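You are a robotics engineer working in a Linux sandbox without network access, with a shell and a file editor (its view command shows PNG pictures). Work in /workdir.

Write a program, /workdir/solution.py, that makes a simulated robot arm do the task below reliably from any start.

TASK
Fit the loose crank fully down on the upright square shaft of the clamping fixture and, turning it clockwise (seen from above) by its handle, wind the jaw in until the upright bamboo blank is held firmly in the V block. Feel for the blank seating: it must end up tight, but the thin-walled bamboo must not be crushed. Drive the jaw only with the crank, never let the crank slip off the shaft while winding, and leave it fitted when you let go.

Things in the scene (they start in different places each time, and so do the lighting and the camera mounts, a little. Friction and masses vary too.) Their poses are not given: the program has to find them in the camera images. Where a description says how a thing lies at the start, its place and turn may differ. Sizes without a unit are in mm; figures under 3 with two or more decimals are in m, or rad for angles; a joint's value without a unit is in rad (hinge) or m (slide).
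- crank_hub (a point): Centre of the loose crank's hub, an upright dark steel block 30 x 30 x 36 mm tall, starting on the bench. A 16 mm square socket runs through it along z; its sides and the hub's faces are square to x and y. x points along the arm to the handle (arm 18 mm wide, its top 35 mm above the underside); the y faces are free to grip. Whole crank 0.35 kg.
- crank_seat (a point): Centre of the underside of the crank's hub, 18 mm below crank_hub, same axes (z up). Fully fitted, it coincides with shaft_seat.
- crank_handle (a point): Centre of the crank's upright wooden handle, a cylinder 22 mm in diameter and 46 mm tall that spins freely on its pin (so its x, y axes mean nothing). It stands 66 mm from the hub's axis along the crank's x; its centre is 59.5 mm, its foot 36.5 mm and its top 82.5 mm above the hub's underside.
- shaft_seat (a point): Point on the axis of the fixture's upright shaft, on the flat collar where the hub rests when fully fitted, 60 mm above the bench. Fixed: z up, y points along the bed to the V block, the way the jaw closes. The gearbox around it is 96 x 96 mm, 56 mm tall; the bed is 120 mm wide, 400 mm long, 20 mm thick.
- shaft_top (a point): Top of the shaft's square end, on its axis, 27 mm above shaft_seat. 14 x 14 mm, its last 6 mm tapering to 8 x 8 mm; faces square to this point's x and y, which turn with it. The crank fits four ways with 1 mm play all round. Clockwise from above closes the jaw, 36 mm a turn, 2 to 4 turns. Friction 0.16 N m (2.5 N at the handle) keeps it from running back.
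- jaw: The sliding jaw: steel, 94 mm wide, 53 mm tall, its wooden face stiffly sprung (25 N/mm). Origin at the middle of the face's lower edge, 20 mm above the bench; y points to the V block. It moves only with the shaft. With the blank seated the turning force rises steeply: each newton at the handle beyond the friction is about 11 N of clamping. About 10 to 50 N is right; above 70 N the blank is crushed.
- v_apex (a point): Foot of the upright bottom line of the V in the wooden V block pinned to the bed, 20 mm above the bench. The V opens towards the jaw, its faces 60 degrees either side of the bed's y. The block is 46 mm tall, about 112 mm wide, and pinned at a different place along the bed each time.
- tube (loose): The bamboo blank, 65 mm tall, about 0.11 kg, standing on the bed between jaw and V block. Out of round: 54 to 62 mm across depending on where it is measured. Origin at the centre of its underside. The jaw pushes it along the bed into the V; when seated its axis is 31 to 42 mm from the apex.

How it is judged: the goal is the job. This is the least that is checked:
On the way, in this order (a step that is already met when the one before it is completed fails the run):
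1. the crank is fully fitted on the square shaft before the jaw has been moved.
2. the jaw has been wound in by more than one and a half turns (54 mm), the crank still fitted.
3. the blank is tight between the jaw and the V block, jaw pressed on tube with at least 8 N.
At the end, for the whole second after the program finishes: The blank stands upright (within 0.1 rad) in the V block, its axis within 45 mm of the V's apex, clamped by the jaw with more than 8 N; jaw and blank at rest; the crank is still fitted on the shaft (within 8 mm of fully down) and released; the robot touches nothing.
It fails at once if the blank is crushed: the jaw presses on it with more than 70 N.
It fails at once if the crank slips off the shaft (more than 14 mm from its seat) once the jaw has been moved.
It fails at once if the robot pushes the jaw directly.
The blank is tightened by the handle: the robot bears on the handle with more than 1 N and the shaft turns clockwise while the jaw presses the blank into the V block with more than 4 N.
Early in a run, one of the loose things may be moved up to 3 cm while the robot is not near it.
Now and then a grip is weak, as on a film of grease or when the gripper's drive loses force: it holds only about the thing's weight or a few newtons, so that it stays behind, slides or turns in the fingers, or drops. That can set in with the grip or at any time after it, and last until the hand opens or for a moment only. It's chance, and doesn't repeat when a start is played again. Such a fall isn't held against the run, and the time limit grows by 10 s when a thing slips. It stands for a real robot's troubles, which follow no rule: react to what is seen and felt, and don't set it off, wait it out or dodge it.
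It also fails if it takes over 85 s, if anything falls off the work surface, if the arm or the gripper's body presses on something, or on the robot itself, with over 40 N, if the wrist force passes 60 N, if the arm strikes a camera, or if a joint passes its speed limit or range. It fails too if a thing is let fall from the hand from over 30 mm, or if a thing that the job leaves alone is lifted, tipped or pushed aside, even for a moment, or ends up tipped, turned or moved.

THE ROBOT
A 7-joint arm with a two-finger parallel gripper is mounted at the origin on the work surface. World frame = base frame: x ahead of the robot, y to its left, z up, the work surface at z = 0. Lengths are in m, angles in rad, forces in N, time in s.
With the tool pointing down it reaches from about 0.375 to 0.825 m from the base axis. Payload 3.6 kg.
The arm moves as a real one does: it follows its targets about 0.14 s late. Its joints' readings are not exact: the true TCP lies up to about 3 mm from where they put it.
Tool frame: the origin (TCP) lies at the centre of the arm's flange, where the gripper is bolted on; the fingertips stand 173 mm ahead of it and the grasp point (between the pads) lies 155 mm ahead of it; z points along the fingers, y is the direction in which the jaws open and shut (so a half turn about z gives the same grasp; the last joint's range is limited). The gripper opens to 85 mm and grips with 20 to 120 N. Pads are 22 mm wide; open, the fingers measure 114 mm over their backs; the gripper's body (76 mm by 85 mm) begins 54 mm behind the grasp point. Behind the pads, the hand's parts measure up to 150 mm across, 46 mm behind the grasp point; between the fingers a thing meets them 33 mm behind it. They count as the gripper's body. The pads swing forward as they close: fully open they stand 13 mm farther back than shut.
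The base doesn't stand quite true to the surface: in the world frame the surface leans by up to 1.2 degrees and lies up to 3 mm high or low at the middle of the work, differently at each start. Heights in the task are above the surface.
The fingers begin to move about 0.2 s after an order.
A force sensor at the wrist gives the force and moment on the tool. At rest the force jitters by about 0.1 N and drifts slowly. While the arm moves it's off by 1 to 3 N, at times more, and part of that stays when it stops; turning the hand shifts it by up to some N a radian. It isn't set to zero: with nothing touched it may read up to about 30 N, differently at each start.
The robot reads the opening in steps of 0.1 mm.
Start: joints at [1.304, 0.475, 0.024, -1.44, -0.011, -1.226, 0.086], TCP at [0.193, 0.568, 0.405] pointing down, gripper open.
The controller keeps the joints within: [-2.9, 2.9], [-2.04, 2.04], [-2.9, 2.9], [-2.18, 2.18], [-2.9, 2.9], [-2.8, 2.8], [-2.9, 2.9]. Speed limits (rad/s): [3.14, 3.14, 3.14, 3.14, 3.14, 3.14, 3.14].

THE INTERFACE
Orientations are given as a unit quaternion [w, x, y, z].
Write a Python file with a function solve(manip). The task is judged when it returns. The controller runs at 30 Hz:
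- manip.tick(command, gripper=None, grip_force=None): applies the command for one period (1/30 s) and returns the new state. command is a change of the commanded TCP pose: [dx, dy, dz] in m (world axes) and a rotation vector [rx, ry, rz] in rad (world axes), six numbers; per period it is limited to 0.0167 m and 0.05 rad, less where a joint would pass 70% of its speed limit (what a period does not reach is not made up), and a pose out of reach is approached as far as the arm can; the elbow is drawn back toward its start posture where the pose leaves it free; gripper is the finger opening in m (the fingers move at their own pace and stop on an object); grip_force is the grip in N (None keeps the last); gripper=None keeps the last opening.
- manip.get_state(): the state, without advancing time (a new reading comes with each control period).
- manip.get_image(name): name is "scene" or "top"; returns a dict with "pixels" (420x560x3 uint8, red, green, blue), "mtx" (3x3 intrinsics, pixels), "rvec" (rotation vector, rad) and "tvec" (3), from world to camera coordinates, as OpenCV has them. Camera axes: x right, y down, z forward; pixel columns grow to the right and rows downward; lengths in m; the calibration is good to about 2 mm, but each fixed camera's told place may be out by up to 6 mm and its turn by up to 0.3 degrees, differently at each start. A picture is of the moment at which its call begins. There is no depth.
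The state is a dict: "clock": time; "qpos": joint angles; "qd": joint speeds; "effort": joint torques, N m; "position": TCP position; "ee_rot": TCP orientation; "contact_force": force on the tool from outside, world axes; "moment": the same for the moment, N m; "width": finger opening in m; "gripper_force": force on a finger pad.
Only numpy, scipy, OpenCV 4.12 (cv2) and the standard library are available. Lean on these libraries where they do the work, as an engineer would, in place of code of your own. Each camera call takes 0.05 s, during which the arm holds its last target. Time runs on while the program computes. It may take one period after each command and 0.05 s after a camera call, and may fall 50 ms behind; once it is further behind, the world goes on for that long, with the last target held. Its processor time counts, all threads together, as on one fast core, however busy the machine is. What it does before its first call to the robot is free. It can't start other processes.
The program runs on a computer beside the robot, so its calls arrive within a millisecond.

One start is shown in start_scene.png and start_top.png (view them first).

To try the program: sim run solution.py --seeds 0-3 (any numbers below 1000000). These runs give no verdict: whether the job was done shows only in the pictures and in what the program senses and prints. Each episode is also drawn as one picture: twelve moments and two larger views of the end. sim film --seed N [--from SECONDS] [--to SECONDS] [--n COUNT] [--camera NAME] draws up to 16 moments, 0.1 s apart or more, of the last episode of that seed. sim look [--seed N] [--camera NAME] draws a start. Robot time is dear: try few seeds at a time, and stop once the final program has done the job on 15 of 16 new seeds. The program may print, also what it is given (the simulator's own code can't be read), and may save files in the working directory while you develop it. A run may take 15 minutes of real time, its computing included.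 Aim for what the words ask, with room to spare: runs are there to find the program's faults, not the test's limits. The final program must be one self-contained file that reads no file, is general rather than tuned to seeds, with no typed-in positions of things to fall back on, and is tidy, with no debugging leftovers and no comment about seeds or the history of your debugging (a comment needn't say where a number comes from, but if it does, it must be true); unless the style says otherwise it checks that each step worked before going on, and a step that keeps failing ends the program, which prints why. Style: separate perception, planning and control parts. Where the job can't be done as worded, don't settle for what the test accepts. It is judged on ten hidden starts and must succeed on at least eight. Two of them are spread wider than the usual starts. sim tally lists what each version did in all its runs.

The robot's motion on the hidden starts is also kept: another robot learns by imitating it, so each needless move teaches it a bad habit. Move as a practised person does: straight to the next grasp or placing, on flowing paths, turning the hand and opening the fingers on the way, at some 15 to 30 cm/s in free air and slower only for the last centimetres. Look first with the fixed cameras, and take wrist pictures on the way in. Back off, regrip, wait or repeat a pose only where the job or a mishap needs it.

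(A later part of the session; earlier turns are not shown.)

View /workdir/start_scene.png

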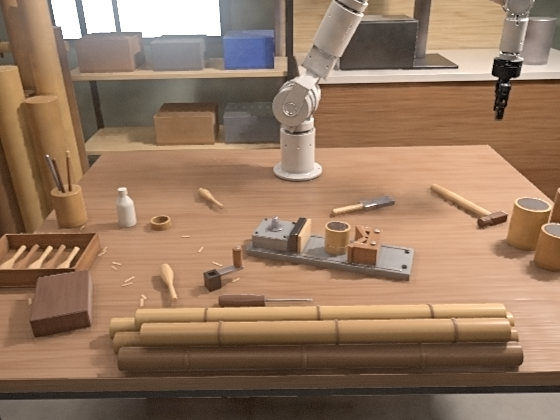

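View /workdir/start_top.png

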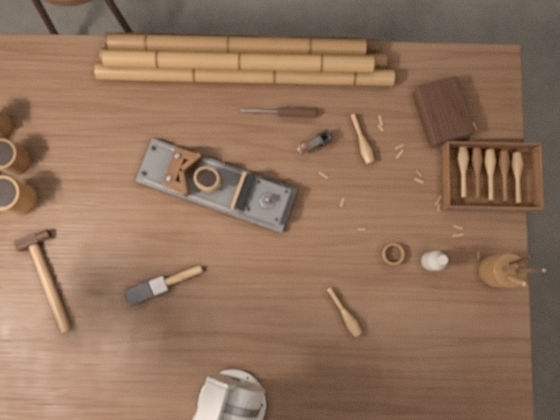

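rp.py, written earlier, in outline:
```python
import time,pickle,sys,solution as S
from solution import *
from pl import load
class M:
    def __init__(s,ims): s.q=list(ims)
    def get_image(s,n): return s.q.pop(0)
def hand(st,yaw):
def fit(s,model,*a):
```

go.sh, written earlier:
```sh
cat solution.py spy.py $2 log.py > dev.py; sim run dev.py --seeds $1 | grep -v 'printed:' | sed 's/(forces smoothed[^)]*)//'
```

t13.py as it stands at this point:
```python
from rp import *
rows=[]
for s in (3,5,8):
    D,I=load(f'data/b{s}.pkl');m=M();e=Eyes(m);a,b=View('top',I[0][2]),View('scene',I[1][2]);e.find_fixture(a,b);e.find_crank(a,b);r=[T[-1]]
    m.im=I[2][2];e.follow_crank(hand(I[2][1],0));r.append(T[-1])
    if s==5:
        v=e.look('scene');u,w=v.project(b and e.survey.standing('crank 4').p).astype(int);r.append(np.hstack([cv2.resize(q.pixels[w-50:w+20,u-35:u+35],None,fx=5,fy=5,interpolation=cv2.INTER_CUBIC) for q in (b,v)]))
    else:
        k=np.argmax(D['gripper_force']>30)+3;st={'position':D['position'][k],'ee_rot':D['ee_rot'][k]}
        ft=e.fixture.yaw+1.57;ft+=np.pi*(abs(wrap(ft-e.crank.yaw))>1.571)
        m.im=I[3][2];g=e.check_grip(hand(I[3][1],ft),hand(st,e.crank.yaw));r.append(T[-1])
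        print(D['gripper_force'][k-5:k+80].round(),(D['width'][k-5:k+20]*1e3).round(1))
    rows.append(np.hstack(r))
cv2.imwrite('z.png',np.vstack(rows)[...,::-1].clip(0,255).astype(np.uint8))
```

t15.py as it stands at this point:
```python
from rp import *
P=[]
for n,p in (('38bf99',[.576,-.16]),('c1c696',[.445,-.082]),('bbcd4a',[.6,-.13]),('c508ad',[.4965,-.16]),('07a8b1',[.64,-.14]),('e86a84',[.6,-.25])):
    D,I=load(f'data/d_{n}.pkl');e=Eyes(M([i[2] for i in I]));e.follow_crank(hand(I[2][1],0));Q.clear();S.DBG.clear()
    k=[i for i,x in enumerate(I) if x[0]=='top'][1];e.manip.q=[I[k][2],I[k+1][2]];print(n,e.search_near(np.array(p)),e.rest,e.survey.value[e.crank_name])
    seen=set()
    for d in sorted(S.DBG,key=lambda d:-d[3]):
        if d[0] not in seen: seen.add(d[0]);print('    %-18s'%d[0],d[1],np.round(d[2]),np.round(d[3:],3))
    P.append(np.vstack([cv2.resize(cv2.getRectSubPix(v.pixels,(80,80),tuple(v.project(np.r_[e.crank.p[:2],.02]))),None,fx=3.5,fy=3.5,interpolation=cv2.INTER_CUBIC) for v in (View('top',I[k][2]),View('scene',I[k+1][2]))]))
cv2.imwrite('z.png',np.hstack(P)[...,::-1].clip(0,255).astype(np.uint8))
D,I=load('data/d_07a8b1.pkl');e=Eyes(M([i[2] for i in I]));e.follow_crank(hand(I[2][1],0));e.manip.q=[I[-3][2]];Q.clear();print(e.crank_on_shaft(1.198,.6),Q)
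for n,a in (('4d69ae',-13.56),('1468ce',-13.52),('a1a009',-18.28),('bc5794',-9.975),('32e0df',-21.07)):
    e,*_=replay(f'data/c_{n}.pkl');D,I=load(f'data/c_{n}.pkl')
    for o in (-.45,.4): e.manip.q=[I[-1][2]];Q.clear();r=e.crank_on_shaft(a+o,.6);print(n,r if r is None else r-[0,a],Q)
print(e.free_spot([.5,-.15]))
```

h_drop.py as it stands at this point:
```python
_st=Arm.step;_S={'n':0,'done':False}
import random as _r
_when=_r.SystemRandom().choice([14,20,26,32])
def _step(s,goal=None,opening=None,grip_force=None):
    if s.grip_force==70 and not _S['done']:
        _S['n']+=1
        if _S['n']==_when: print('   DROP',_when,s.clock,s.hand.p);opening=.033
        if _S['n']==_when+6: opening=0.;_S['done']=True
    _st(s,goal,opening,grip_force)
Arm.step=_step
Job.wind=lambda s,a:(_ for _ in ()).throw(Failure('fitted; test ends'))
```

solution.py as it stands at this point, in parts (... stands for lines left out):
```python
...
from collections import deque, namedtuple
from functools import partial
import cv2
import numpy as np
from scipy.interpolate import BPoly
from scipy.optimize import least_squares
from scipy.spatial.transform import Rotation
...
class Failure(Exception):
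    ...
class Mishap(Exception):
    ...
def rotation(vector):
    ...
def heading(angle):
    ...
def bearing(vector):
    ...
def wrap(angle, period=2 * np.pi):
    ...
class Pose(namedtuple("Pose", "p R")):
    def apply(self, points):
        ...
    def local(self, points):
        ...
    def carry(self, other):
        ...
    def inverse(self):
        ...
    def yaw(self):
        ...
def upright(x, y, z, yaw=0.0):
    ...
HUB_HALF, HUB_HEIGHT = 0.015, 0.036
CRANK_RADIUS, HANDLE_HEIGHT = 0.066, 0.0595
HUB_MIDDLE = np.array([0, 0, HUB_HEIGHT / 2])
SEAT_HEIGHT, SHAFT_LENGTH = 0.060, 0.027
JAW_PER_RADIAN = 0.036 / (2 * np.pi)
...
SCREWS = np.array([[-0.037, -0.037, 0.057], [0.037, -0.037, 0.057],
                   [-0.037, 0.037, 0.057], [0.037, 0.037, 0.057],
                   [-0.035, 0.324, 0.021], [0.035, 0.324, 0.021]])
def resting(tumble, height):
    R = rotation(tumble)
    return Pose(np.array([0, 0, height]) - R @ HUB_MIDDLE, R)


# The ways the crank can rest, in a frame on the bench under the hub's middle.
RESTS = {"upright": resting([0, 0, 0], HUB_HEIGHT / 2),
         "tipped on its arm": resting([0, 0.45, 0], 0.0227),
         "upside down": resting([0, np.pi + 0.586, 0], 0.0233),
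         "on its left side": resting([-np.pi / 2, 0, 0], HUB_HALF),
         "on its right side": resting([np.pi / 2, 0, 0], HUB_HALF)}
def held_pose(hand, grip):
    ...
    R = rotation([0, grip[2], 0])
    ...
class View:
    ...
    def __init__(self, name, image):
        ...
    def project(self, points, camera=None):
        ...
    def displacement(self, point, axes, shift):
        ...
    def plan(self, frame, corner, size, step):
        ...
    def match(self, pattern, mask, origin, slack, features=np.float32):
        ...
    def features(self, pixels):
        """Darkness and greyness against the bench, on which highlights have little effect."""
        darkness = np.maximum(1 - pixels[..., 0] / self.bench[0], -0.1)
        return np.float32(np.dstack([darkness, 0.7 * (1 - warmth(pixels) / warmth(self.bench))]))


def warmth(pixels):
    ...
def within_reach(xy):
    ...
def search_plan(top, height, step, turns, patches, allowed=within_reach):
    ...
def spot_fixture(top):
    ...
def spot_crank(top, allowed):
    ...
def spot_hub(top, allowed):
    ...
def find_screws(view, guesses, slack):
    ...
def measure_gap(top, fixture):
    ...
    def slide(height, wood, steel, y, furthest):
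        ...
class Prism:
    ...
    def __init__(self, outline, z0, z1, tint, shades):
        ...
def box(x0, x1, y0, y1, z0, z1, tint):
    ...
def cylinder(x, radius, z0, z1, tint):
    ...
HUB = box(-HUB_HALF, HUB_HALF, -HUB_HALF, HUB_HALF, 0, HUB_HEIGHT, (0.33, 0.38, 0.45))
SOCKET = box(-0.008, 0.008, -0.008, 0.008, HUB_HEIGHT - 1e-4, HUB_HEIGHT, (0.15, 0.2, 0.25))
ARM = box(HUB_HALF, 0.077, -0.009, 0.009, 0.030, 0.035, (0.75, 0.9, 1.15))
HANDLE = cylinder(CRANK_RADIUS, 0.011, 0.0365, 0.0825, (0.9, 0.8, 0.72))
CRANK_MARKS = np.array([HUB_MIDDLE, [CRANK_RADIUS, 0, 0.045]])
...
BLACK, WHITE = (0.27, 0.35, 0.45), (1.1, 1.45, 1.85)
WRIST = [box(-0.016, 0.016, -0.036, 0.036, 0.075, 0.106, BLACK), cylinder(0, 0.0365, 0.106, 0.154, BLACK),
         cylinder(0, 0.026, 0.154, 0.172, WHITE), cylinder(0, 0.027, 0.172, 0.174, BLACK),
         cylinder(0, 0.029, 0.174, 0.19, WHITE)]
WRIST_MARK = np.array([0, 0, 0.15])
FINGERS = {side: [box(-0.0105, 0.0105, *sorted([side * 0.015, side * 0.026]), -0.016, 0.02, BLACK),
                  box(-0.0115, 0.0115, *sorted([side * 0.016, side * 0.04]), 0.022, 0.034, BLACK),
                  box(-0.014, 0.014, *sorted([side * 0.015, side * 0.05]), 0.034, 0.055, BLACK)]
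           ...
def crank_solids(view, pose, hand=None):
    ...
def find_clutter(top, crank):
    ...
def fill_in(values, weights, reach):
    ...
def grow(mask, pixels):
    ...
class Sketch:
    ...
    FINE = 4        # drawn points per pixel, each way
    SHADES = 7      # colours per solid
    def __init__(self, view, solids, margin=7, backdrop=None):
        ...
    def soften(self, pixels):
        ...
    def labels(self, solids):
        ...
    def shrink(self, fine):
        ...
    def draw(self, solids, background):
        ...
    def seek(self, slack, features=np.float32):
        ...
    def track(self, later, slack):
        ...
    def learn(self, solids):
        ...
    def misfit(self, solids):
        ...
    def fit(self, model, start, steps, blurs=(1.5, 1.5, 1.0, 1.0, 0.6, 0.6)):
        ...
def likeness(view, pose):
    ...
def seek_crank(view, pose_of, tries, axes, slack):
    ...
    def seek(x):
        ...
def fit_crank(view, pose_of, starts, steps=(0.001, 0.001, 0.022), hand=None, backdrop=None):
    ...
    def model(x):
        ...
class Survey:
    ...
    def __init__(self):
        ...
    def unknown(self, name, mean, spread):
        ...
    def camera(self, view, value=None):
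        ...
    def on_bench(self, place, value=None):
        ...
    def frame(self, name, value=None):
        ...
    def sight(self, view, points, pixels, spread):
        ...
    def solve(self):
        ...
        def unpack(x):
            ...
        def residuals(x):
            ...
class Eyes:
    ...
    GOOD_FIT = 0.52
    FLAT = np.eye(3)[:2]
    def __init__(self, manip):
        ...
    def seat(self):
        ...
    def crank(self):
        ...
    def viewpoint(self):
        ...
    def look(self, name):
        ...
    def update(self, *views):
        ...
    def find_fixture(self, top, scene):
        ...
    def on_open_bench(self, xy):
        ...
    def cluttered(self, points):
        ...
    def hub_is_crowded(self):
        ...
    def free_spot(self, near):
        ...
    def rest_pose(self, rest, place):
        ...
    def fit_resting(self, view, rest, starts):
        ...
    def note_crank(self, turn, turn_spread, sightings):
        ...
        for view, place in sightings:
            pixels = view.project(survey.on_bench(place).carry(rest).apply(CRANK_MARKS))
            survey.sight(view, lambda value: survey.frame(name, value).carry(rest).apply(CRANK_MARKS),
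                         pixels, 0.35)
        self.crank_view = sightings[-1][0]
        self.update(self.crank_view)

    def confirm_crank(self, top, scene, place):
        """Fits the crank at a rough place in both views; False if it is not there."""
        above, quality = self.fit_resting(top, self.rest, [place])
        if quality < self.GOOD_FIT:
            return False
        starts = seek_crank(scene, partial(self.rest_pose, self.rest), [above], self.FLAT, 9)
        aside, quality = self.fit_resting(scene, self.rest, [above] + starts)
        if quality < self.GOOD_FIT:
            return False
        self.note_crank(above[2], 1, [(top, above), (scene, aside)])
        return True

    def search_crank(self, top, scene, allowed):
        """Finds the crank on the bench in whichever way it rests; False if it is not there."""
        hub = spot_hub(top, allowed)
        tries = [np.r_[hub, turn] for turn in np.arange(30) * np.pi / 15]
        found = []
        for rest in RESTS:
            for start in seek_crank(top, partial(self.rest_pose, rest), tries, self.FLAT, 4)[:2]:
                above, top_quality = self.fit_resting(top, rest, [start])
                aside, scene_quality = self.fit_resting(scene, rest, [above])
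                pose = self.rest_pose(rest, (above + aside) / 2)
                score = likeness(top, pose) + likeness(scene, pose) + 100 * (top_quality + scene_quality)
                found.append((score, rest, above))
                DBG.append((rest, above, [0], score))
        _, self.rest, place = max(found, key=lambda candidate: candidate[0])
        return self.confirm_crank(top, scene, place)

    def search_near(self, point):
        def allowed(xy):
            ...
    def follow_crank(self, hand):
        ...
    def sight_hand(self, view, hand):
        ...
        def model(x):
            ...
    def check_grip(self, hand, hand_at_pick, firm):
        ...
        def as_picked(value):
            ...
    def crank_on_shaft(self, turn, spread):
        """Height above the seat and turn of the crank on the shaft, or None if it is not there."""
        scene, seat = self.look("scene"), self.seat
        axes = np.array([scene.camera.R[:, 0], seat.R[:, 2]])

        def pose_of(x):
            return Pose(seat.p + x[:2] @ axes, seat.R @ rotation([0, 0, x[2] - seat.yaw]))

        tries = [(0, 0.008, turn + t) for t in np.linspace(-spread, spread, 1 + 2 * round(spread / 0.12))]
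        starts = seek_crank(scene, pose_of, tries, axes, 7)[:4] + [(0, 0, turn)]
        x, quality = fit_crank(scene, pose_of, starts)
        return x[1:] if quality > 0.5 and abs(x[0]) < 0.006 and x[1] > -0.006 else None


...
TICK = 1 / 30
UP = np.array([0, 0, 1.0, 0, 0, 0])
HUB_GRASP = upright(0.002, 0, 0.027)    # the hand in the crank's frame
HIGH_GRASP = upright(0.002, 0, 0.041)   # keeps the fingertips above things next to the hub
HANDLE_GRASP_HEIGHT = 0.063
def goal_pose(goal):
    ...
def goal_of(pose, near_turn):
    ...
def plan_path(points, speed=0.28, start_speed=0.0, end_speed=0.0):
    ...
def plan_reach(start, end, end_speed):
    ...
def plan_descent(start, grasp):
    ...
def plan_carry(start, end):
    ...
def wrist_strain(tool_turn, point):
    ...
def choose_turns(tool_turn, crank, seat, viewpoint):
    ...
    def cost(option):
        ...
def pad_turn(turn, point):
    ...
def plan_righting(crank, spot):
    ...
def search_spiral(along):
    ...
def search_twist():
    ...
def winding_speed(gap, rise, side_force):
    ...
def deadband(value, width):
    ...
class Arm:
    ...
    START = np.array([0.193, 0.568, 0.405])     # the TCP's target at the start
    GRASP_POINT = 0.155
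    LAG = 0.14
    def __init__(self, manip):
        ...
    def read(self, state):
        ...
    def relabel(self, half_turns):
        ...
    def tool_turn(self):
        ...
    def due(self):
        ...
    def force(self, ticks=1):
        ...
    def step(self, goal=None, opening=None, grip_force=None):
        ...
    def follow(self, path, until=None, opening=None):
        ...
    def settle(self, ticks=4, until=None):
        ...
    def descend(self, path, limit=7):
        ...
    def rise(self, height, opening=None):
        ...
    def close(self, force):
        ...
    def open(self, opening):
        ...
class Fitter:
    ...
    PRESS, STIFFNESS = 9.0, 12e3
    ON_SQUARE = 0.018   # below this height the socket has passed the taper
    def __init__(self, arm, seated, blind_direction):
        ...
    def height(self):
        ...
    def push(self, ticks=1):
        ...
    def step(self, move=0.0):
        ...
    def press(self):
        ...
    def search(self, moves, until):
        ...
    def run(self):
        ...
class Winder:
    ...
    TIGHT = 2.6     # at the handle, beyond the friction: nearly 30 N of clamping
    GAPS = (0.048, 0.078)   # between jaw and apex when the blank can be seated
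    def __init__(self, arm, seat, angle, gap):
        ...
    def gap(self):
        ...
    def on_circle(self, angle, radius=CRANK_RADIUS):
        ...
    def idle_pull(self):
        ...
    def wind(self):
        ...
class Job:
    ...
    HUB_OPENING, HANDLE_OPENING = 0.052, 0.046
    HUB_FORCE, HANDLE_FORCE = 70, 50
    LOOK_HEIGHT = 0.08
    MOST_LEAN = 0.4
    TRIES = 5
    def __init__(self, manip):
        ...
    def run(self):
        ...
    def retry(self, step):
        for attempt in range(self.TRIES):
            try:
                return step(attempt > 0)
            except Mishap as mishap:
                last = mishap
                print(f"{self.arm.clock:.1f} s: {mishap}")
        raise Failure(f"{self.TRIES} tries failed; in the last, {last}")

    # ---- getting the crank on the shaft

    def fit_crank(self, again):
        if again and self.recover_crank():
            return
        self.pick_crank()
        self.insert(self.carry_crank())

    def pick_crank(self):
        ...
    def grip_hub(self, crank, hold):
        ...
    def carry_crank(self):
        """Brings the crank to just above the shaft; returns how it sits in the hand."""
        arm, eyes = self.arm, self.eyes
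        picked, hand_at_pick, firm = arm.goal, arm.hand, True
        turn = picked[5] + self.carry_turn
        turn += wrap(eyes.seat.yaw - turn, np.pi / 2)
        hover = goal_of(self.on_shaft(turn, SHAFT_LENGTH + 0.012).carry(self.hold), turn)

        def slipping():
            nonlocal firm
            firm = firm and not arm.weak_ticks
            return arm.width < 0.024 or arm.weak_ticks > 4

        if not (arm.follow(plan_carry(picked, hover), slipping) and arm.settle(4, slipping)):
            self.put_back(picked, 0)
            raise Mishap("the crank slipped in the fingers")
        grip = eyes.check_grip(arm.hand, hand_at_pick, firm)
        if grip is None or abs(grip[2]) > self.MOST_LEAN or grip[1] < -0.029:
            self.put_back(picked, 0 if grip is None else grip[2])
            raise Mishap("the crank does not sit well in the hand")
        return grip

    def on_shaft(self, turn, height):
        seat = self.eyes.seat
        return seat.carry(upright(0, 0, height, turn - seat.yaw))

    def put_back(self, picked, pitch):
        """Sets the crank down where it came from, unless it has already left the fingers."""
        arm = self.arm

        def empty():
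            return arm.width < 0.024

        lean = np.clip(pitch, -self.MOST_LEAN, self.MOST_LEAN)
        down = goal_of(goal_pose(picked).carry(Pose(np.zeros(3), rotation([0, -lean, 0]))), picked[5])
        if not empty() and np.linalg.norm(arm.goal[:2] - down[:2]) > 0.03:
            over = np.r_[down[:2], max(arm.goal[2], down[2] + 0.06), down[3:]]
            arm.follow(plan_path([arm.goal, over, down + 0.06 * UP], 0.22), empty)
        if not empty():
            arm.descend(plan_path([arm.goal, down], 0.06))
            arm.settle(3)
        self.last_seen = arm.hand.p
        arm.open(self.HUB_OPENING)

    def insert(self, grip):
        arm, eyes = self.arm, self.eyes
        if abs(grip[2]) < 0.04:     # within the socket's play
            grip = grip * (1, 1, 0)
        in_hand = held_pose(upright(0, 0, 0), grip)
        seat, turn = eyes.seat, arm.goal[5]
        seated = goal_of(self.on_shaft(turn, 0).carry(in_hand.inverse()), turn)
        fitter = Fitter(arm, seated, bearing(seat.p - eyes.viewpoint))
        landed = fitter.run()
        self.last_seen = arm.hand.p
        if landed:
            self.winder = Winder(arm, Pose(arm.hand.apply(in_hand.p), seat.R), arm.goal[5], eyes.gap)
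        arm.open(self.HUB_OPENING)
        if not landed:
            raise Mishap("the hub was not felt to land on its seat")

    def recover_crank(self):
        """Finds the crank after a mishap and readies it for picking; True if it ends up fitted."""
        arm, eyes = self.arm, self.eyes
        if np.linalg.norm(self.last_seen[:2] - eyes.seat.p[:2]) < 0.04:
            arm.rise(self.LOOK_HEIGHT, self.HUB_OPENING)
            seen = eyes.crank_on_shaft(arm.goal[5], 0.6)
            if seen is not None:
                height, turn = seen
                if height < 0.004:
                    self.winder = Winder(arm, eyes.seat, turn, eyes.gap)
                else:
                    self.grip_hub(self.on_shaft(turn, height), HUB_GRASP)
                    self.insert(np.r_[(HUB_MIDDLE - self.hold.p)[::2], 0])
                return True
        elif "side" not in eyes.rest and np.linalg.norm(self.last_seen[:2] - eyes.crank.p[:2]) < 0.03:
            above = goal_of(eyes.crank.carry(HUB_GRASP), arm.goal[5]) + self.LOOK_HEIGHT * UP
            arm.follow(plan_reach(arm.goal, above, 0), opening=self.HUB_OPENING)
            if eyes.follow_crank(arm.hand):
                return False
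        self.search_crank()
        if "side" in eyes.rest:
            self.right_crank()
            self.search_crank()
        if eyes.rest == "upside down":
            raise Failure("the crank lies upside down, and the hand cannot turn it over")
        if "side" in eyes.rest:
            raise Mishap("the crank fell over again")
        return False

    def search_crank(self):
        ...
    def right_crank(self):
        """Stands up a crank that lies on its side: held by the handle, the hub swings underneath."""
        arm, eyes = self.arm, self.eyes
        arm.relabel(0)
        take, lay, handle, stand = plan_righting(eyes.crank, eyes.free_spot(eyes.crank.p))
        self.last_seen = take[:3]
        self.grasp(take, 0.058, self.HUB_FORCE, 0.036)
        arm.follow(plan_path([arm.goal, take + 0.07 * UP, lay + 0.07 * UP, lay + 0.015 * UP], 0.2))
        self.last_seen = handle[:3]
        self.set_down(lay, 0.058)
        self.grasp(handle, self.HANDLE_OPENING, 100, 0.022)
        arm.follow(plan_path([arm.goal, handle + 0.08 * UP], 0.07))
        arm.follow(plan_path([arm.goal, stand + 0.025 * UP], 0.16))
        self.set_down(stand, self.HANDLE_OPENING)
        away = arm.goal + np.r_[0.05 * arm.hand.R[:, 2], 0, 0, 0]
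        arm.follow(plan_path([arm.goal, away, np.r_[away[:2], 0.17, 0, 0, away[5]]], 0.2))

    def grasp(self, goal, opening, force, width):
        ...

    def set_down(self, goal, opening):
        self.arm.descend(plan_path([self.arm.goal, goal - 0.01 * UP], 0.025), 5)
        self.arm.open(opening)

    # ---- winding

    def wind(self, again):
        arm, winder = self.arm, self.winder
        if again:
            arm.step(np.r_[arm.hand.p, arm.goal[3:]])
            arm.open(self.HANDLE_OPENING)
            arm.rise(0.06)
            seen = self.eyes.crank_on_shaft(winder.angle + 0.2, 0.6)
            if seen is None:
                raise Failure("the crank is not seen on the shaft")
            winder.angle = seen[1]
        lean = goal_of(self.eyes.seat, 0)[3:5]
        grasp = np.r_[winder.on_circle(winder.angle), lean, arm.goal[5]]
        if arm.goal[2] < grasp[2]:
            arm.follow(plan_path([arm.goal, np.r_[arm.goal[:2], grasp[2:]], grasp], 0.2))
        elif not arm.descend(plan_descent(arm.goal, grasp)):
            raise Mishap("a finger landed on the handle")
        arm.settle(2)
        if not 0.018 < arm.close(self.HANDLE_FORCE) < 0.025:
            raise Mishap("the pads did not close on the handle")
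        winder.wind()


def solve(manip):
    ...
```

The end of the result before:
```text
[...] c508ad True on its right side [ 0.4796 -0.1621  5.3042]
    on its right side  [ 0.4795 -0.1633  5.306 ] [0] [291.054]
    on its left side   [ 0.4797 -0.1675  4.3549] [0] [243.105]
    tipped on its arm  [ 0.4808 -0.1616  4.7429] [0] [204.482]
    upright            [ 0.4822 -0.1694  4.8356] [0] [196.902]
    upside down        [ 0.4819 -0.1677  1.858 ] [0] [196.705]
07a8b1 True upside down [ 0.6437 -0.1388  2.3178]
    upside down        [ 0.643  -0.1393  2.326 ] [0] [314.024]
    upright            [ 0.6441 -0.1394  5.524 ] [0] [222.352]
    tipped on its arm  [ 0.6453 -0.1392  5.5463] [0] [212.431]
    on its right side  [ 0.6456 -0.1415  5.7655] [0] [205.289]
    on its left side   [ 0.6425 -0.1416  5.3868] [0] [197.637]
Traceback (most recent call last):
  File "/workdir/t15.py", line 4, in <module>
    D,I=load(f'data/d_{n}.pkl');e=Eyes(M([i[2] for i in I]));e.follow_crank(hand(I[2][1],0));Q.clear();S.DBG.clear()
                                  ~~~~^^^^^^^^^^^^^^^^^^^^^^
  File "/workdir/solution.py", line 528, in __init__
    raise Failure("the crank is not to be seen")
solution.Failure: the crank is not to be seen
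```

```bash
cd /workdir; python3 - <<'E'
s=open('solution.py').read()
a='''        darkness = np.maximum(1 - pixels[..., 0] / self.bench[0], -0.1)
        return np.float32(np.dstack([darkness, 0.7 * (1 - warmth(pixels) / warmth(self.bench))]))
'''
assert a in s
s=s.replace(a,'''        light = np.minimum(pixels[..., 0] / self.bench[0], 1.1)
        return np.float32(np.dstack([1 - light, 0.5 * light * (1 - warmth(pixels) / warmth(self.bench))]))
''')
open('solution.py','w').write(s)
E
export OMP_NUM_THREADS=1 OPENBLAS_NUM_THREADS=1; python3 rp.py|cut -c1-70; python3 t15.py | awk '/^ /{n++; if(n>2)next} !/^ /{n=0} 1'
```

```text
0 [64, 81, 81, 68, 81, 73, 65, 65] [-0.0042 -0.0124  0.0977] [-1.2  0.
1 [68, 72, 72, 82, 72, 80, 63, 63] [-0.0072 -0.0087 -0.0354] [0.7 2.1 
2 [66, 75, 75, 61, 75, 71, 74, 74] [-0.0068 -0.0103  0.0343] [-1.1  0.
3 [73, 80, 80, 62, 78, 69, 72, 72] [ 0.0015 -0.0083 -0.0489] [-1.2  1.
4 [71, 74, 74, 66, 76, 69, 69, 69] [-0.0038 -0.0089  0.0236] [ 0.5 -0.
5 [74, 68, 68, 72, 67] None None None
6 [77, 80, 80, 77, 80, 79, 74, 74] [ 0.003  -0.0108  0.0265] [ 4.2  1.
7 [73, 78, 78, 72, 78, 69, 68, 68] [ 0.001  -0.0105  0.0177] [ 1.1 -1.
8 [68, 80, 80, 65, 80, 66, 65, 59] [ 0.0009 -0.0081 -0.2722] [-1.2  2.
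9 [78, 82, 82, 68, 75, 65, 72, 72] [ 0.0023 -0.0097  0.0177] [ 3.1 -2.
10 [70, 76, 76, 72, 70, 76, 78, 78] [-0.008  -0.0109  0.0219] [ 4.5  0
11 [70, 76, 76, 73, 73, 74, 71, 63] [-0.0036 -0.0048  0.0684] [-1.7 -1
12 [71, 79, 79, 71, 78, 76, 67, 67] [-0.005  -0.0082  0.0227] [ 0.9  0
13 [74, 75, 75, 71, 78, 67, 72, 72] [-0.0016 -0.0116  0.0468] [-3.8  0
38bf99 True tipped on its arm [ 0.578  -0.1734  4.7615]
    tipped on its arm  [ 0.5775 -0.1729  4.7718] [0] [284.025]
    on its right side  [ 0.5778 -0.1741  5.3935] [0] [252.739]
c1c696 True on its right side [ 0.4288 -0.0841  4.789 ]
    on its right side  [ 0.428  -0.0828  4.7835] [0] [267.451]
    on its left side   [ 0.4294 -0.0828  3.7265] [0] [220.205]
bbcd4a True tipped on its arm [ 0.5988 -0.1352  4.5379]
    tipped on its arm  [ 0.598  -0.1338  4.5292] [0] [353.763]
    on its right side  [ 0.5953 -0.1391  5.1299] [0] [324.279]
c508ad True on its right side [ 0.4796 -0.1621  5.3021]
    on its right side  [ 0.4796 -0.1631  5.2941] [0] [316.641]
    on its left side   [ 0.4796 -0.1683  4.9107] [0] [278.912]
07a8b1 True upside down [ 0.6437 -0.1388  2.3138]
    upside down        [ 0.6431 -0.1394  2.3355] [0] [307.342]
    on its left side   [ 0.6384 -0.143  -0.0251] [0] [266.203]
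e86a84 True tipped on its arm [ 0.5702 -0.2157  1.6066]
    tipped on its arm  [ 0.5687 -0.2143  1.5964] [0] [330.206]
    on its left side   [ 0.5688 -0.2102  1.5276] [0] [300.024]
[-0.0008  1.2876] [49, 50, 63, 65, 66]
4d69ae [-0.0009  0.0772] [73, 73, 73, 72, 69]
4d69ae [-0.0009  0.0781] [73, 73, 73, 73, 65]
1468ce [-0.0012 -0.0051] [79, 79, 79, 79, 72]
1468ce [-0.0012 -0.0048] [79, 79, 79, 79, 73]
a1a009 [-0.0008  0.0385] [83, 83, 84, 79, 69]
a1a009 [-0.0008  0.0372] [83, 83, 84, 70, 63]
bc5794 [-0.0019  0.0048] [76, 75, 75, 76, 66]
bc5794 [-0.002   0.0104] [76, 75, 75, 76, 72]
32e0df [-0.0022 -0.0003] [80, 80, 73, 80, 75]
32e0df [-0.0022 -0.0002] [80, 73, 80, 73, 73]
[ 0.635  -0.085  -0.0009]
```

```bash
cd /workdir; cat > t17.py <<'E'
from rp import *
fc=S.fit_crank;L=[]
def f(view,pose_of,*a,**k):
    x,q=fc(view,pose_of,*a,**k);L.append((round(float(q),2),round(float(likeness(view,pose_of(x))))));return x,q
S.fit_crank=f
for s in range(0,14,2):
    D,I=load(f'data/b{s}.pkl');e=Eyes(M([i[2] for i in I]));o=[]
    for a in (1.5,-1.5): e.manip.q=[I[1][2]];r=e.crank_on_shaft(a,.6);o.append((r is not None,L[-1]))
    print('bare',o)
for n,a in (('4d69ae',-13.56),('1468ce',-13.52),('a1a009',-18.28),('bc5794',-9.975),('32e0df',-21.07)):
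    e,*_=replay(f'data/c_{n}.pkl');D,I=load(f'data/c_{n}.pkl');e.manip.q=[I[-1][2]];e.crank_on_shaft(a,0);print(L[-1])
D,I=load('data/d_bbcd4a.pkl');k=np.searchsorted(D['t'],13.7);print(np.arctan2(D['R'][k,1,0],D['R'][k,0,0])%np.pi+np.pi)
E
export OMP_NUM_THREADS=1 OPENBLAS_NUM_THREADS=1; python3 t17.py
sed -i 's/choice(\[14,20,26,32\])/choice([32])/' h_drop.py; bash go.sh 15,17 h_drop.py
```

```text
bare [(False, (0.33, -60)), (False, (0.36, -59))]
bare [(False, (0.53, -21)), (False, (0.34, -47))]
bare [(False, (0.37, -64)), (False, (0.4, -43))]
bare [(False, (0.57, -48)), (False, (0.33, -73))]
bare [(False, (0.24, -27)), (False, (0.47, -42))]
bare [(False, (0.48, -23)), (False, (0.4, -66))]
bare [(False, (0.34, -58)), (False, (0.42, -46))]
(0.74, 140)
(0.79, 132)
(0.84, 100)
(0.77, 85)
(0.8, 140)
4.766299004218528
seed 15: ran (75.82 s, 4.95 s of it while the program computed)
  peaks : {'wrist_N': 45.06, 'joint_speed': 0.58}
       close 5.6 0.029
       DROP 32 6.6333 [ 0.4479 -0.176   0.1221]
    7.5 s: the crank slipped in the fingers
       search_crank True on its right side [ 0.4508 -0.0951  0.01  ]
       close 13.3 0.035
       close 19.6 0.0188
       search_crank True upright [ 0.5023 -0.0996 -0.005 ]
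       close 30.2 0.0311
       check_grip [ 0.0026 -0.0217 -0.1233] True
       search 38.9 0.0265
       search 44.3 0.0255
       run False 12.6 s, off [  4.1 -14.3  25.5]
    44.6 s: the hub was not felt to land on its seat
       crank_on_shaft None -2.7535017697771735
       search_crank True on its left side [ 0.5316 -0.0442  0.0108]
       close 51.9 0.0348
       close 57.6 0.0192
       search_crank True upright [ 0.5114 -0.217  -0.007 ]
       close 69.6 0.029
       check_grip [ 0.0001 -0.0099  0.0314] True
       run True 2.0 s, off [-0.9 -0.4 -0.4]
    Stopped: fitted; test ends
    log c1c696
seed 17: ran (27.67 s, 1.95 s of it while the program computed)
  peaks : {'wrist_N': 34.04, 'joint_speed': 0.42}
       hub_is_crowded True
       close 5.8 0.0282
       DROP 32 6.8 [ 0.4858 -0.2486  0.1416]
    7.7 s: the crank slipped in the fingers
       search_crank True on its right side [ 0.4999 -0.1615  0.0126]
       close 13.3 0.0348
       close 18.8 0.0189
       search_crank False on its right side [ 0.4999 -0.1615  0.0126]
    Stopped: the crank is not to be found on the bench
    log c508ad
seed 15 drawn, picture: /workdir/pics/film_45_15.png
seed 17 drawn, picture: /workdir/pics/film_45_17.png
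2 run
```

```bash
cd /workdir; cp data/run_c1c696.pkl data/e_15.pkl; cp data/run_c508ad.pkl data/e_17.pkl; sim film --seed 17 --from 18.5 --to 26 --n 16; python3 pl.py data/e_15.pkl 10 36 c.png; python3 - <<'E'
from rp import *
D,I=load('data/e_15.pkl');print([(i,x[0],round(x[1]['clock'],1)) for i,x in enumerate(I)])
r=[]
for j,p in ((5,[.5,-.1,.02]),(6,[.5,-.1,.02]),(7,[.5,-.1,.04]),(8,hand(I[8][1],0).p)):
    v=View(I[j][0],I[j][2]);r.append(cv2.resize(cv2.getRectSubPix(v.pixels,(80,80),tuple(v.project(np.array(p)))),None,fx=5,fy=5,interpolation=cv2.INTER_CUBIC))
D,I=load('data/e_17.pkl');q=[]
for j in (-2,-1):
    v=View(I[j][0],I[j][2]);q.append(cv2.resize(cv2.getRectSubPix(v.pixels,(240,120),tuple(v.project(np.array([.52,-.2,0])))),(800,400),interpolation=cv2.INTER_CUBIC))
cv2.imwrite('z.png',np.vstack([np.hstack(r),np.hstack(q)])[...,::-1].clip(0,255).astype(np.uint8))
E
```

View /workdir/z.png

View /workdir/c.png

```text
picture: /workdir/pics/part_2_17.png
[(0, 'top', 0.0), (1, 'scene', 0.1), (2, 'scene', 4.1), (3, 'top', 9.2), (4, 'scene', 9.2), (5, 'top', 26.4), (6, 'scene', 26.4), (7, 'scene', 28.8), (8, 'scene', 31.7), (9, 'scene', 45.3), (10, 'top', 47.0), (11, 'scene', 47.1), (12, 'top', 65.3), (13, 'scene', 65.4), (14, 'scene', 68.0), (15, 'scene', 71.5), (16, 'top', 74.4), (17, 'scene', 74.5)]
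```

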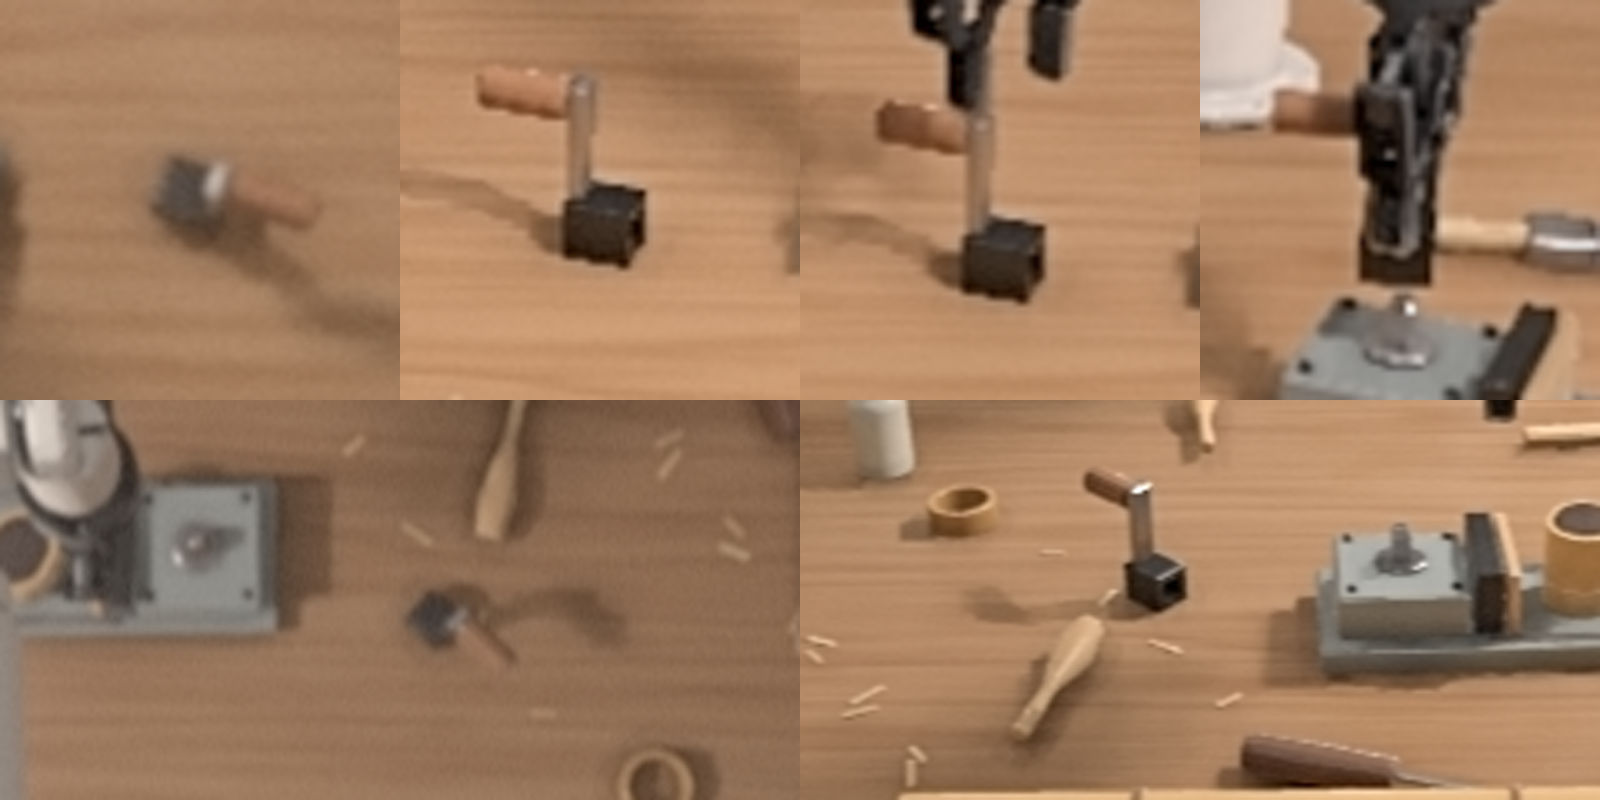

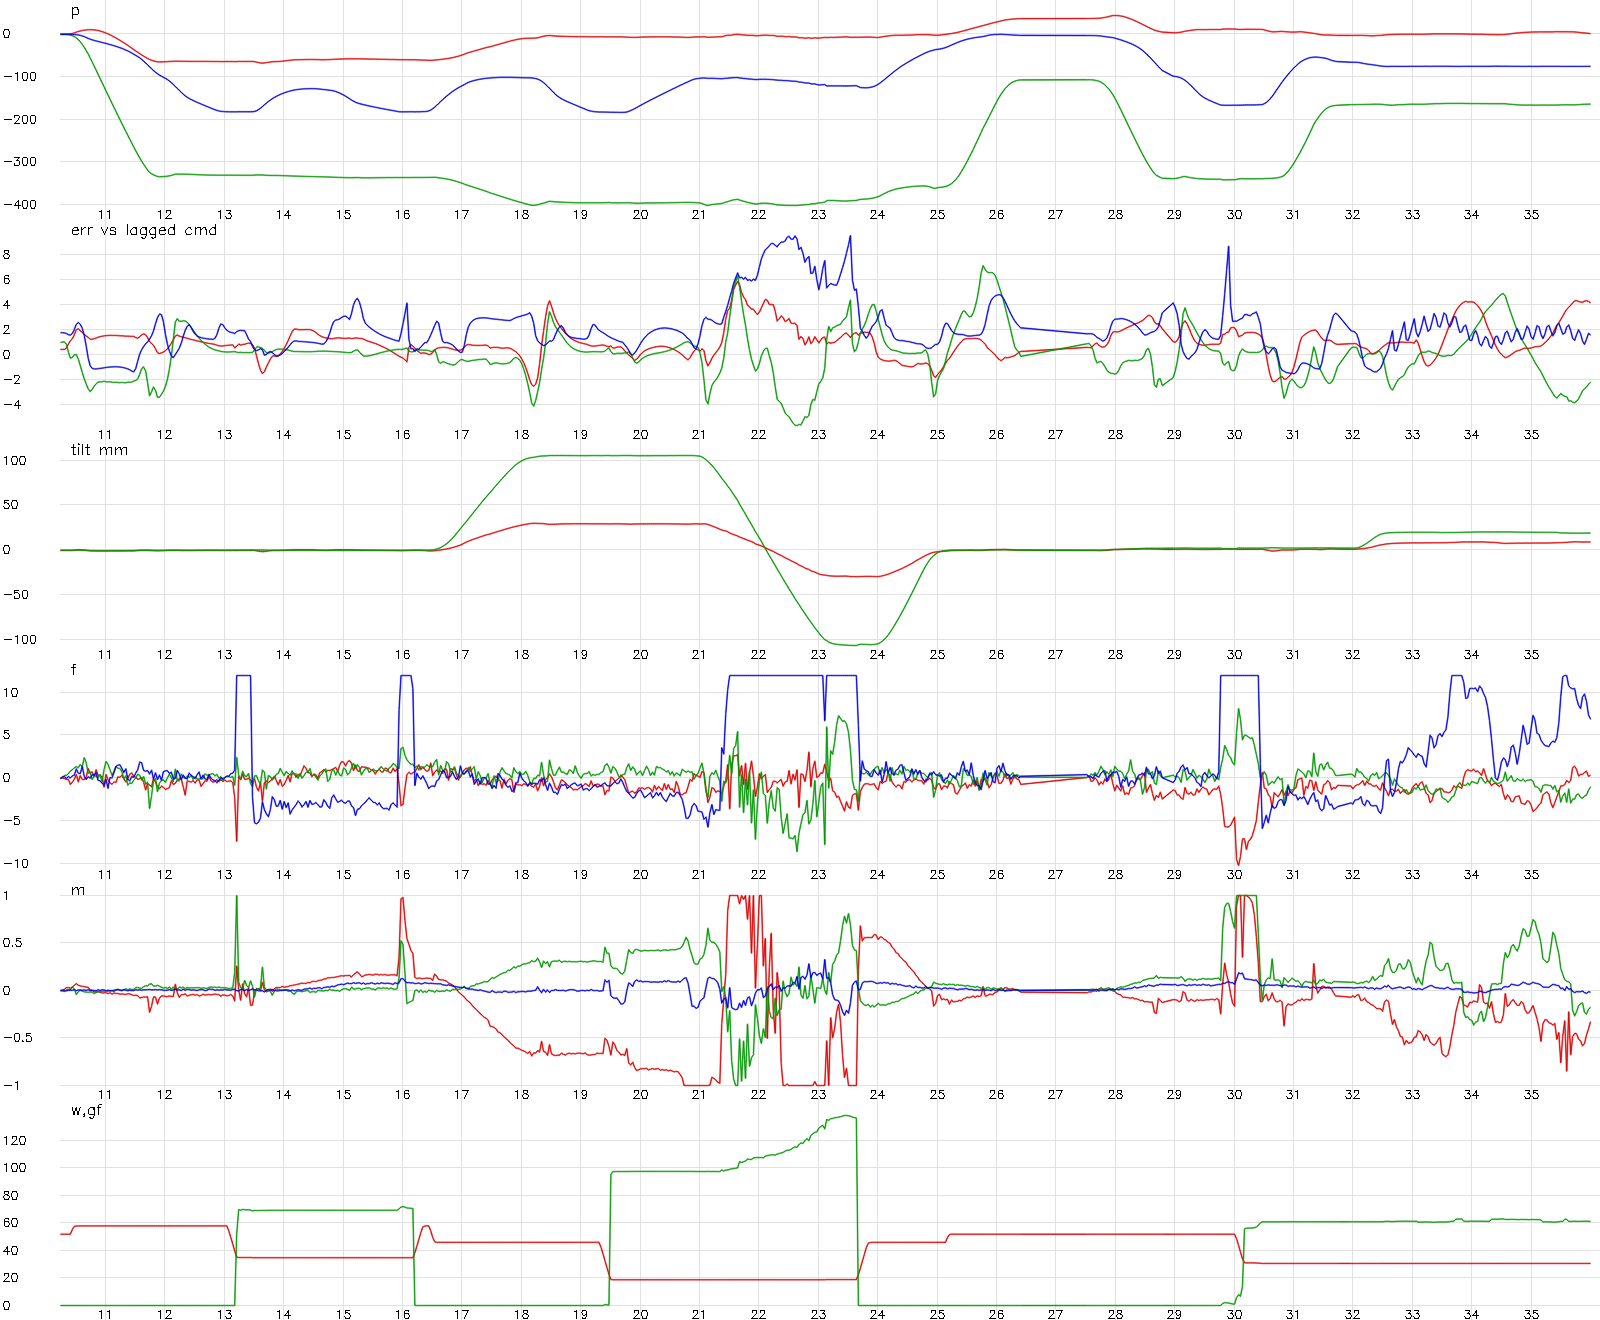

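```bash
cd /workdir; python3 - <<'E'
s=open('solution.py').read()
def R(a,b):
    global s
    assert s.count(a)==1,(s.count(a),a)
    s=s.replace(a,b)
R('''         "on its left side"''','''         "with its arm in the air": resting([0, -np.pi / 2, 0], HUB_HALF),
         "on its left side"''')
R('''        if eyes.rest == "upside down":
            raise Failure("the crank lies upside down, and the hand cannot turn it over")
        if "side" in eyes.rest:
            raise Mishap("the crank fell over again")
''','''        if "side" in eyes.rest:
            raise Mishap("the crank fell over again")
        if eyes.crank.R[2, 2] < 0.8:
            raise Failure(f"the crank lies {eyes.rest}, and the hand cannot turn it over")
''')
R('''        arm.follow(plan_path([arm.goal, handle + 0.08 * UP], 0.07))
        arm.follow(plan_path([arm.goal, stand + 0.025 * UP], 0.16))
''','''        arm.follow(plan_path([arm.goal, handle + 0.105 * UP], 0.08))
        arm.follow(plan_path([arm.goal, stand + 0.07 * UP, stand + 0.06 * UP, stand + 0.015 * UP], 0.18))
''')
R('''    def confirm_crank(self, top, scene, place):
        """Fits the crank at a rough place in both views; False if it is not there."""
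        above, quality = self.fit_resting(top, self.rest, [place])
''','''    def confirm_crank(self, top, scene, place, turns=(0,)):
        """Fits the crank at a rough place in both views; False if it is not there."""
        above, quality = self.fit_resting(top, self.rest, [place + (0, 0, turn) for turn in turns])
''')
R("        return self.confirm_crank(top, scene, place)\n","        return self.confirm_crank(top, scene, place, (-0.25, -0.12, 0, 0.12, 0.25))\n")
R("                DBG.append((rest, above, [0], score))\n","")
R("DBG=[]\n","")
R("return x[1:] if quality > 0.5 and abs(x[0]) < 0.006 and x[1] > -0.006 else None","""there = quality > self.GOOD_FIT and likeness(scene, pose_of(x)) > 0
        return x[1:] if there and abs(x[0]) < 0.006 else None""")
R("return step(attempt > 0)","return step(attempt)")
R('''    def fit_crank(self, again):
        if again and self.recover_crank():''','''    def fit_crank(self, attempt):
        if attempt and self.recover_crank(thorough=attempt > 1):''')
R("def recover_crank(self):","def recover_crank(self, thorough):")
R('''elif "side" not in eyes.rest and np''','''elif not thorough and np''')
R('''def wind(self, again):
        arm, winder = self.arm, self.winder
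        if again:''','''def wind(self, attempt):
        arm, winder = self.arm, self.winder
        if attempt:''')
R('''        picked, hand_at_pick, firm = arm.goal, arm.hand, True
''','''        picked = self.picked = arm.goal.copy()
        hand_at_pick, firm = arm.hand, True
''')
R("self.put_back(picked, 0)","self.put_back(0)")
R("self.put_back(picked, 0 if","self.put_back(0 if")
R('''def put_back(self, picked, pitch):
        """Sets the crank down where it came from, unless it has already left the fingers."""
        arm = self.arm
''','''def put_back(self, pitch):
        """Sets the crank down where it came from, unless it has already left the fingers."""
        arm, picked = self.arm, self.picked
''')
R('''        landed = fitter.run()
''','''        landed = fitter.run()
        if fitter.height > Fitter.ON_SQUARE:
            arm.rise(0.025)
            self.put_back(grip[2])
            raise Mishap("the socket did not find the shaft")
''')
open('solution.py','w').write(s)
E
sed -i 's/S.DBG.clear()/pass/; s/in sorted(S.DBG,key=lambda d:-d\[3\])/in []/' t15.py; OMP_NUM_THREADS=1 OPENBLAS_NUM_THREADS=1 python3 t15.py | head -8
cat > h_twist.py <<'E'
_os=Job.on_shaft
import random as _r
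_e=_r.SystemRandom().choice([.55,-.45]);print('   TWIST',_e)
_cc=Job.carry_crank
def _c(s):
    g=_cc(s);s.arm.follow(plan_path([s.arm.goal,s.arm.goal+[0,0,0,0,0,_e]]));return g
Job.carry_crank=_c
_st=Arm.step;_S={'n':0}
def _step(s,goal=None,opening=None,grip_force=None):
    if s.grip_force==50:
        _S['n']+=1
        if _S['n']==_k: print('   LOSE',s.clock);opening=.04
        if _S['n']==_k+6: opening=0.
    _st(s,goal,opening,grip_force)
Arm.step=_step;_k=_r.SystemRandom().randint(40,150)
E
cat > h_aim.py <<'E'
import random as _r
_a=_r.SystemRandom().uniform(0,6.28);_i=Fitter.__init__;print('   AIM',heading(_a))
Fitter.__init__=lambda s,arm,seated,b:_i(s,arm,seated+np.r_[heading(_a)*[.008,.006,0],0,0,0],b)
Job.wind=lambda s,a:(_ for _ in ()).throw(Failure('fitted; test ends'))
E
bash go.sh 15,17 h_drop.py; bash go.sh 20-22 h_twist.py;  bash go.sh 23-25 h_aim.py
```

```text
38bf99 True tipped on its arm [ 0.5776 -0.1721  4.5324]
c1c696 True on its right side [ 0.4286 -0.0845  4.7943]
bbcd4a True tipped on its arm [ 0.5986 -0.1356  4.7761]
c508ad True on its right side [ 0.4797 -0.1621  5.302 ]
07a8b1 True upside down [ 0.6438 -0.1389  2.3221]
e86a84 True tipped on its arm [ 0.5703 -0.2157  1.6083]
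[-0.0008  1.2876] [49, 50, 63, 65, 66]
4d69ae [-0.0009  0.0772] [73, 73, 73, 72, 69]
seed 15: ran (37.86 s, 3.04 s of it while the program computed)
  peaks : {'wrist_N': 21.09, 'joint_speed': 0.44}
       close 5.5 0.029
       DROP 32 6.5417 [ 0.4479 -0.1761  0.1221]
    7.4 s: the crank slipped in the fingers
       search_crank True on its right side [ 0.4534 -0.0983  0.0101]
       close 13.4 0.0348
       close 19.7 0.0188
       search_crank True upright [ 0.4935 -0.2383 -0.0066]
       close 31.8 0.029
       check_grip [-0.0032 -0.0101  0.0392] True
       run True 1.8 s, off [-0.6 -0.5  0.1]
    Stopped: fitted; test ends
    log c1c696
seed 17: ran (37.75 s, 3.07 s of it while the program computed)
  peaks : {'wrist_N': 15.41, 'joint_speed': 0.46}
       hub_is_crowded True
       close 5.8 0.0282
       DROP 32 6.7833 [ 0.4857 -0.2485  0.1417]
    7.7 s: the crank slipped in the fingers
       search_crank True on its right side [ 0.4949 -0.1527  0.0128]
       close 13.6 0.0348
       close 19.1 0.019
       search_crank True upright [ 0.4401 -0.3497 -0.0064]
       close 31.1 0.029
       check_grip [-0.0029 -0.0085  0.0614] True
       run True 2.4 s, off [-1.6 -0.8  0.9]
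    Stopped: fitted; test ends
    log c508ad
seed 15 drawn, picture: /workdir/pics/film_47_15.png
seed 17 drawn, picture: /workdir/pics/film_47_17.png
2 run
seed 20: ran (29.13 s, 0.7 s of it while the program computed)
  peaks : {'wrist_N': 28.39, 'joint_speed': 0.41}
       TWIST 0.55
       close 5.6 0.029
       check_grip [-0.0033 -0.0088  0.0251] True
       search 14.7 -0.0002
       run True 6.6 s, off [-1.6  0.6 -0.2]
       close 16.3 0.0208
       LOSE 19.1083
    19.5 s: the handle slipped in the fingers
       crank_on_shaft [-0.0011 -8.7756] -8.495689866723964
       close 22.0 0.0209
       wind 26.8 gap 0.0604 of 0.1340 friction 2.88 median 2.99 final 5.97 peak 5.97
       crank_on_shaft [ -0.0012 -14.2621] -14.371306060476643
    The blank is clamped and the crank is left fitted.
    log 85cdb2
seed 21: ran (33.26 s, 0.69 s of it while the program computed)
  peaks : {'wrist_N': 26.55, 'joint_speed': 0.37}
       TWIST 0.55
       close 5.7 0.0289
       check_grip [-0.0056 -0.0102  0.0383] True
       search 14.9 -0.0011
       run True 6.7 s, off [-3.  -0.8 -1.1]
       close 16.5 0.0208
       LOSE 19.1167
    19.5 s: the handle slipped in the fingers
       crank_on_shaft [-0.0019 -8.1584] -7.882559222558878
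       close 22.0 0.0208
       wind 30.9 gap 0.0552 of 0.1720 friction 3.07 median 3.03 final 5.75 peak 5.75
       crank_on_shaft [ -0.0016 -21.6151] -21.769866197088966
    The blank is clamped and the crank is left fitted.
    log 025d54
seed 22: ran (40.82 s, 0.8 s of it while the program computed)
  peaks : {'wrist_N': 24.79, 'joint_speed': 0.37}
       TWIST 0.55
       close 6.1 0.0292
       check_grip [-0.0013 -0.0063  0.0075] True
       search 15.9 0.0251
       search 21.0 0.0041
       run False 11.8 s, off [-3.1 -0.1  4.1]
    21.2 s: the hub was not felt to land on its seat
       crank_on_shaft [-0.0009 -1.7556] -1.735485018403412
       close 23.9 0.0208
       LOSE 28.0583
    28.4 s: the handle slipped in the fingers
       crank_on_shaft [ -0.0009 -12.1835] -12.302941081969703
       close 31.2 0.0209
       wind 38.5 gap 0.0558 of 0.1730 friction 3.12 median 3.18 final 5.98 peak 5.98
       crank_on_shaft [ -0.0014 -22.0217] -22.21670857362876
    The blank is clamped and the crank is left fitted.
    log f72ebf
seed 20 drawn, picture: /workdir/pics/film_50_20.png
seed 21 drawn, picture: /workdir/pics/film_50_21.png
seed 22 drawn, picture: /workdir/pics/film_50_22.png
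3 run
seed 23: ran (12.85 s, 0.58 s of it while the program computed)
  peaks : {'wrist_N': 22.68, 'joint_speed': 0.4}
       AIM [-0.4216  0.9068  0.    ]
       hub_is_crowded True
       close 5.9 0.0284
       check_grip [-0.0023 -0.021   0.0286] True
       run True 2.2 s, off [ 1.7 -2.6 -0.6]
    Stopped: fitted; test ends
    log 166825
seed 24: ran (15.47 s, 0.6 s of it while the program computed)
  peaks : {'wrist_N': 14.27, 'joint_speed': 0.27}
       AIM [0.828  0.5607 0.    ]
       close 5.6 0.029
       check_grip [-0.0006 -0.0102  0.0362] True
       search 13.1 0.0001
       run True 6.1 s, off [-5.9 -3.6  0.1]
    Stopped: fitted; test ends
    log 695f6e
seed 25: ran (34.82 s, 0.8 s of it while the program computed)
  peaks : {'wrist_N': 16.9, 'joint_speed': 0.4}
       AIM [-0.1661 -0.9861  0.    ]
       close 5.5 0.029
       check_grip [-0.0013 -0.0089  0.026 ] True
       search 14.3 0.0269
       search 19.7 0.0268
       run False 12.6 s, off [12.  -3.6 26.8]
    22.9 s: the socket did not find the shaft
       close 25.6 0.029
       check_grip [-0.0013 -0.0091  0.0247] True
       search 32.5 0.0004
       run True 5.3 s, off [1.2 5.6 0.4]
    Stopped: fitted; test ends
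    log 7671e1
seed 23 drawn, picture: /workdir/pics/film_53_23.png
seed 24 drawn, picture: /workdir/pics/film_53_24.png
seed 25 drawn, picture: /workdir/pics/film_53_25.png
3 run
```

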